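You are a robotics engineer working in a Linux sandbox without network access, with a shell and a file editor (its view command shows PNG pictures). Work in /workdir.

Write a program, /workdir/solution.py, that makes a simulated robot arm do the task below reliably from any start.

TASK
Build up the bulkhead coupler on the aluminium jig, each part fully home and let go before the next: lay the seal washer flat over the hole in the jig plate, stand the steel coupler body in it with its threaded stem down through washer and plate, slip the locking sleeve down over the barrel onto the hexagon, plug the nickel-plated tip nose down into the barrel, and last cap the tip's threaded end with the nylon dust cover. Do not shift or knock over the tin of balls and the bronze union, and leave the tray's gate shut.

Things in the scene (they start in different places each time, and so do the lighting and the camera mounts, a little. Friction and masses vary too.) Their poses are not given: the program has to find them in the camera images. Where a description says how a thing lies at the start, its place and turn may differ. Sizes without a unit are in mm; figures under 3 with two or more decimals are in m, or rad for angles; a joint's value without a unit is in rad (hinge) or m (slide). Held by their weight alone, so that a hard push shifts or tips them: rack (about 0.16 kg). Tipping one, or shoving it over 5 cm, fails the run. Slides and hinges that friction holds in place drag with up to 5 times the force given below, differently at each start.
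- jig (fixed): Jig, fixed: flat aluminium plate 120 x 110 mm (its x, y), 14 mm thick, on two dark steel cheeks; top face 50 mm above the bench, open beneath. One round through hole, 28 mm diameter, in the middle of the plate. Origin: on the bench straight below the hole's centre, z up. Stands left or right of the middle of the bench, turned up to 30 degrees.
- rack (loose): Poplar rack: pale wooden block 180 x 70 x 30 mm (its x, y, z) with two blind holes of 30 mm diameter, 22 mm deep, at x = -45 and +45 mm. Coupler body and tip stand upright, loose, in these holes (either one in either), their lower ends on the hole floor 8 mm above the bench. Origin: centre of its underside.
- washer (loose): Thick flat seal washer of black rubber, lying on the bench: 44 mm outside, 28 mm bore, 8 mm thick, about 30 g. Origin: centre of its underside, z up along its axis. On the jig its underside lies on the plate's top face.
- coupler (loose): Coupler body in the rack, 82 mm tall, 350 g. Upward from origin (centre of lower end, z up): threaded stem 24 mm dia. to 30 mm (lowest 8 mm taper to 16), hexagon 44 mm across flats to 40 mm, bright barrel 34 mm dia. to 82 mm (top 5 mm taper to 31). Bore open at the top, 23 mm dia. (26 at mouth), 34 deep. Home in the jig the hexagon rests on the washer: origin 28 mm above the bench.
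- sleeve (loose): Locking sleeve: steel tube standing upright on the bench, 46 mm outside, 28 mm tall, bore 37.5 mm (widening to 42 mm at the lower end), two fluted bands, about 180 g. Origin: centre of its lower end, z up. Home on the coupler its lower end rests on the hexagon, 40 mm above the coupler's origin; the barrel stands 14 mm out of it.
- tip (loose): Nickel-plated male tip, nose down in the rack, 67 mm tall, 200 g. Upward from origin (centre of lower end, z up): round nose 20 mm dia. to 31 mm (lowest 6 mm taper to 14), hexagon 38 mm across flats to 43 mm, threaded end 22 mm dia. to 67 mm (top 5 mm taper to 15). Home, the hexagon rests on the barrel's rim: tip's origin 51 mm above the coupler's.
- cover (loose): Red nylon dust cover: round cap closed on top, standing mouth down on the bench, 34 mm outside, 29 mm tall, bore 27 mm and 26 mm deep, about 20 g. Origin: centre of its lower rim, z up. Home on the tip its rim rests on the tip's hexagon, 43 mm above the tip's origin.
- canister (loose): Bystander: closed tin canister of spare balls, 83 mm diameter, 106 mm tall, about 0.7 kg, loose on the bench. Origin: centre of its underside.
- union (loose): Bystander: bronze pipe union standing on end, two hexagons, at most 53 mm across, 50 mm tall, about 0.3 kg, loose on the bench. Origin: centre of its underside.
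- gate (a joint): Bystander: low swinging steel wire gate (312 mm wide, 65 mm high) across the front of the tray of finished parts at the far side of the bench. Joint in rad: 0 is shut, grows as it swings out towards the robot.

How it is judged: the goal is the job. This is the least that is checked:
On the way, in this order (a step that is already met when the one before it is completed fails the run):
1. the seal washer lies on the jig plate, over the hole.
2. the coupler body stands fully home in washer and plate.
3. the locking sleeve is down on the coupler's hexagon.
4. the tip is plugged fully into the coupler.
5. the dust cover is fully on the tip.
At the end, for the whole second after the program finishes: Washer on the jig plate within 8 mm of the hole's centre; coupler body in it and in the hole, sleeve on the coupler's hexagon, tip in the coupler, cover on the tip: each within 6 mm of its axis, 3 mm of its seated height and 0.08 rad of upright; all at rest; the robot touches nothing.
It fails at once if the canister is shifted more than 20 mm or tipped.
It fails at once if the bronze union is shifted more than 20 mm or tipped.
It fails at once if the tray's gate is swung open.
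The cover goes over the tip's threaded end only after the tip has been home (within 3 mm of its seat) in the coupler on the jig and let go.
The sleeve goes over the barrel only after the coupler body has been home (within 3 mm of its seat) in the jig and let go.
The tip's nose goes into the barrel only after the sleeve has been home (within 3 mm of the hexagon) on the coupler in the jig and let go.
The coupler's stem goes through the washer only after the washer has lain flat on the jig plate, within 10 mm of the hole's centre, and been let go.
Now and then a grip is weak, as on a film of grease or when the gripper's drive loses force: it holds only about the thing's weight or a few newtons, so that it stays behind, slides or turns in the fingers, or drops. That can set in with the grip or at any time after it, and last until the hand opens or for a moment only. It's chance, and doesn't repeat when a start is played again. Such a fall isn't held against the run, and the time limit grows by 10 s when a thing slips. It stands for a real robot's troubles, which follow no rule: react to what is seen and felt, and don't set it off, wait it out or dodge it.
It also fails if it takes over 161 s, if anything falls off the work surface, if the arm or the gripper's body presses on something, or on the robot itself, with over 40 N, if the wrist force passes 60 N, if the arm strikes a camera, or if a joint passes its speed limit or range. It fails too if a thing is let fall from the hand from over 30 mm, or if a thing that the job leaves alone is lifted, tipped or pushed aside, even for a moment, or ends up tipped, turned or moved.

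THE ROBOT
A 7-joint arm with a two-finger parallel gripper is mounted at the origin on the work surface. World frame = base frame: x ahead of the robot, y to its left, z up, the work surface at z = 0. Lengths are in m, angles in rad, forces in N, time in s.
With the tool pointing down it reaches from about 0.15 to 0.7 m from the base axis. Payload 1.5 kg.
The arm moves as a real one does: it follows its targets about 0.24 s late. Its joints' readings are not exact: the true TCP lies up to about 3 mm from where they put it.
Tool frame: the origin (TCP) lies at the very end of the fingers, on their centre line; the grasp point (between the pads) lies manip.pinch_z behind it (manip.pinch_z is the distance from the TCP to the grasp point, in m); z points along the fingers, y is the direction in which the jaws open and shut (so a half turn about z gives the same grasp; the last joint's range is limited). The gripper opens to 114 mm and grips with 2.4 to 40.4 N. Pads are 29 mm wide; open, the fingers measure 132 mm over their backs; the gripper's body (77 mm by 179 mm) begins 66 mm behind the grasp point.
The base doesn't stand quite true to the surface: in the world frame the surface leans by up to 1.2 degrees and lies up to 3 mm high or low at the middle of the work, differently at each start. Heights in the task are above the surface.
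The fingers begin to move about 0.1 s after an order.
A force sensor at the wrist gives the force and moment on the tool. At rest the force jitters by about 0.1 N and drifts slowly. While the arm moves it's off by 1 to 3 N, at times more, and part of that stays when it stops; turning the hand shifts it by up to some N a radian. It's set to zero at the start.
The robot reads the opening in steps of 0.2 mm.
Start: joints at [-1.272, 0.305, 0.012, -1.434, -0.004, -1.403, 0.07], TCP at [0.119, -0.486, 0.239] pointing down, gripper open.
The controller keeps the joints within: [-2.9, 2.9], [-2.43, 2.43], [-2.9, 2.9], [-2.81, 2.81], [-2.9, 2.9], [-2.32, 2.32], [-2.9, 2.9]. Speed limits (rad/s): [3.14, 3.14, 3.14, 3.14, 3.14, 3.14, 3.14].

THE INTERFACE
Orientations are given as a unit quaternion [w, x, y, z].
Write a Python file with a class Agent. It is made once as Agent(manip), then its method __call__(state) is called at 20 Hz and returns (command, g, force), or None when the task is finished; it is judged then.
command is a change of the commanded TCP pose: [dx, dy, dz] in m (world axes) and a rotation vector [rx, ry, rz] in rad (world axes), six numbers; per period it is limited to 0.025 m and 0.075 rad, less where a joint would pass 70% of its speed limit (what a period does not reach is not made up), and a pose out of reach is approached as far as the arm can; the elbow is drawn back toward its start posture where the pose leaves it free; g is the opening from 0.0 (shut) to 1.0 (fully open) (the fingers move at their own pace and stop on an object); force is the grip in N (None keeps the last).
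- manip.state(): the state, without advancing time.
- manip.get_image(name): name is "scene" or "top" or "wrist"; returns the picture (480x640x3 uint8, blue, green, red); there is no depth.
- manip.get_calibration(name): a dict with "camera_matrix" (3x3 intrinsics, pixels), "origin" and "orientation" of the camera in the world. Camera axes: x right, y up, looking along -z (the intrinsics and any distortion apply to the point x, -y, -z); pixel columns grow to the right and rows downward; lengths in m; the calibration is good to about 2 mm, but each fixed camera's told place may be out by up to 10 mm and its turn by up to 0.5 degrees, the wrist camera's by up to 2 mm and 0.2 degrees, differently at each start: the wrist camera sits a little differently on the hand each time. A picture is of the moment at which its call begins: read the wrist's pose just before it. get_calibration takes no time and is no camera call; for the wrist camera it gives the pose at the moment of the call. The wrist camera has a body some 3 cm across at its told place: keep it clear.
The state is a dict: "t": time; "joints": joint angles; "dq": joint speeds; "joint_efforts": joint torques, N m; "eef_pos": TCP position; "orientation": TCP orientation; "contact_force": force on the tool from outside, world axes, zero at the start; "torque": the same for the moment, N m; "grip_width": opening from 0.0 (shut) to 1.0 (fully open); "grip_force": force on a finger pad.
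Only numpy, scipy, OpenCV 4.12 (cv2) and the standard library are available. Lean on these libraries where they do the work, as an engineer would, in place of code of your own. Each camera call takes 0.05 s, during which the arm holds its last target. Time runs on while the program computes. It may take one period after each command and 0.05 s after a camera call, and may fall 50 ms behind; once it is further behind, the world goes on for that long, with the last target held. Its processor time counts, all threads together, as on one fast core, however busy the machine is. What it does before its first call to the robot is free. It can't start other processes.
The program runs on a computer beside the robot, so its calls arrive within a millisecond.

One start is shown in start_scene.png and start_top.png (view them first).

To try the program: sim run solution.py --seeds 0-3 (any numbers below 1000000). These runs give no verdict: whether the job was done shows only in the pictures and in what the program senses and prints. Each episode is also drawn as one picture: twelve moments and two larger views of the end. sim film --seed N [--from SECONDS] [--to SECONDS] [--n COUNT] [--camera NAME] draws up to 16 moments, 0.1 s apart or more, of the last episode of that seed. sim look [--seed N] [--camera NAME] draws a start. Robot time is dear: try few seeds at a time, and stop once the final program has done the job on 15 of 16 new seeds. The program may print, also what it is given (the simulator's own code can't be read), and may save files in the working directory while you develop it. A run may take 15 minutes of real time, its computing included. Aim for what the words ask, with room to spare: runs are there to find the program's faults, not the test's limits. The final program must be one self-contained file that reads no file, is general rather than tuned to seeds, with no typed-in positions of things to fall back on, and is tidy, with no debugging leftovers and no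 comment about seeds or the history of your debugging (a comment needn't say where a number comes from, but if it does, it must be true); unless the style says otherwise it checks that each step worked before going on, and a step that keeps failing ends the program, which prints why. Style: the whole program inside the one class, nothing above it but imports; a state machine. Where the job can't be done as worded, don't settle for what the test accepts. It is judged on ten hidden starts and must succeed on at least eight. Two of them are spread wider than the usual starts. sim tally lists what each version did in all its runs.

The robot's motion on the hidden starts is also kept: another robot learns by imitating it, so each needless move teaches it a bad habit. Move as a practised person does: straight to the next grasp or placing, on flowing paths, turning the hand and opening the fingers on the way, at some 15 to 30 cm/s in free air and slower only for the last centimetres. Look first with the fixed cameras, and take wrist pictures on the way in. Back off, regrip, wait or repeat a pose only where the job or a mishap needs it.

View /workdir/start_scene.png

View /workdir/start_top.png

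```bash
cd /workdir; ls -la; sim --help; sim run --help; sim look --help; sim film --help; nproc; python3 -c "import sys,numpy,scipy,cv2;print(sys.version,numpy.__version__,scipy.__version__,cv2.__version__)"
```

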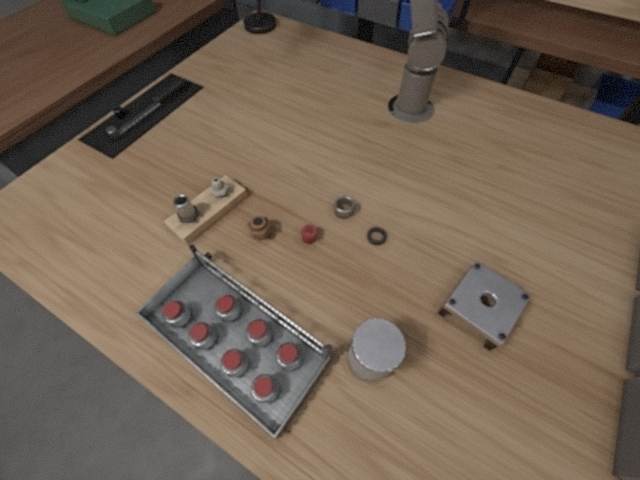

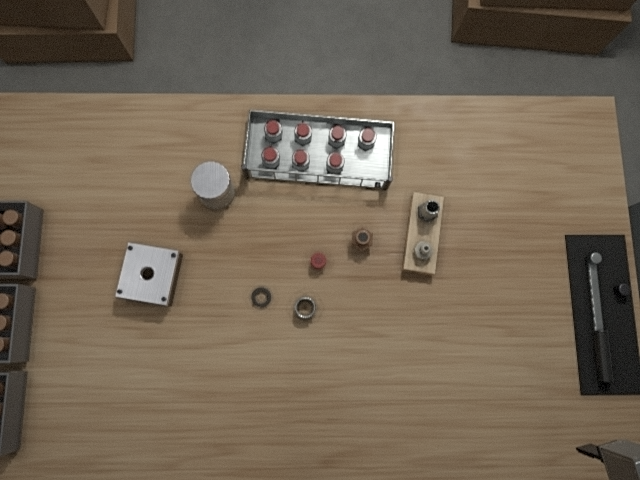

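```text
total 828
drwxr-xr-x  3 agent agent   4096 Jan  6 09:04 .
drwxr-xr-x 23 root  root    4096 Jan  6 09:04 ..
drwxr-xr-x  2 agent agent   4096 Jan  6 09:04 pics
-rw-r--r--  1 agent agent 427666 Jan  1  1970 start_scene.png
-rw-r--r--  1 agent agent 403248 Jan  1  1970 start_top.png
usage: sim [-h] {run,look,film,tally} ...

positional arguments:
  {run,look,film,tally}

options:
  -h, --help            show this help message and exit
usage: sim run [-h] [--seeds SEEDS] [--film] program

positional arguments:
  program

options:
  -h, --help     show this help message and exit
  --seeds SEEDS
  --film
usage: sim look [-h] [--seed SEED] [--camera CAMERA]

options:
  -h, --help       show this help message and exit
  --seed SEED
  --camera CAMERA
usage: sim film [-h] [--seed SEED] [--from START] [--to STOP] [--n N]
                [--camera CAMERA]

options:
  -h, --help       show this help message and exit
  --seed SEED
  --from START
  --to STOP
  --n N
  --camera CAMERA
4
3.13.15 (main, Aug  5 2026, 12:25:43) [GCC 15.3.0] 2.3.5 1.16.1 4.12.0
```

```bash
cd /workdir; ls pics; for s in 1 2 3; do sim look --seed $s --camera top; done; sim look --seed 1 --camera wrist; sim look --seed 1;  sim tally; ls -la pics
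```

```text
picture: /workdir/pics/look_1.png
picture: /workdir/pics/look_2.png
picture: /workdir/pics/look_3.png
picture: /workdir/pics/look_4.png
picture: /workdir/pics/look_5.png
no runs yet
total 1972
drwxr-xr-x 2 agent agent   4096 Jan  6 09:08 .
drwxr-xr-x 3 agent agent   4096 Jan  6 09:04 ..
-rw-r--r-- 1 agent agent 401911 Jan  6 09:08 look_1.png
-rw-r--r-- 1 agent agent 405972 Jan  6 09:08 look_2.png
-rw-r--r-- 1 agent agent 400968 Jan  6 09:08 look_3.png
-rw-r--r-- 1 agent agent 361719 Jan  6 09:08 look_4.png
-rw-r--r-- 1 agent agent 427539 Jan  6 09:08 look_5.png
```

```bash
cd /workdir; python3 -c "
import cv2,numpy as np
I=[cv2.imread(f'pics/look_{i}.png') for i in range(1,6)]
cv2.imwrite('m.png',np.vstack([np.hstack(I[:2]),np.hstack(I[2:4])]))"
```

View /workdir/m.png

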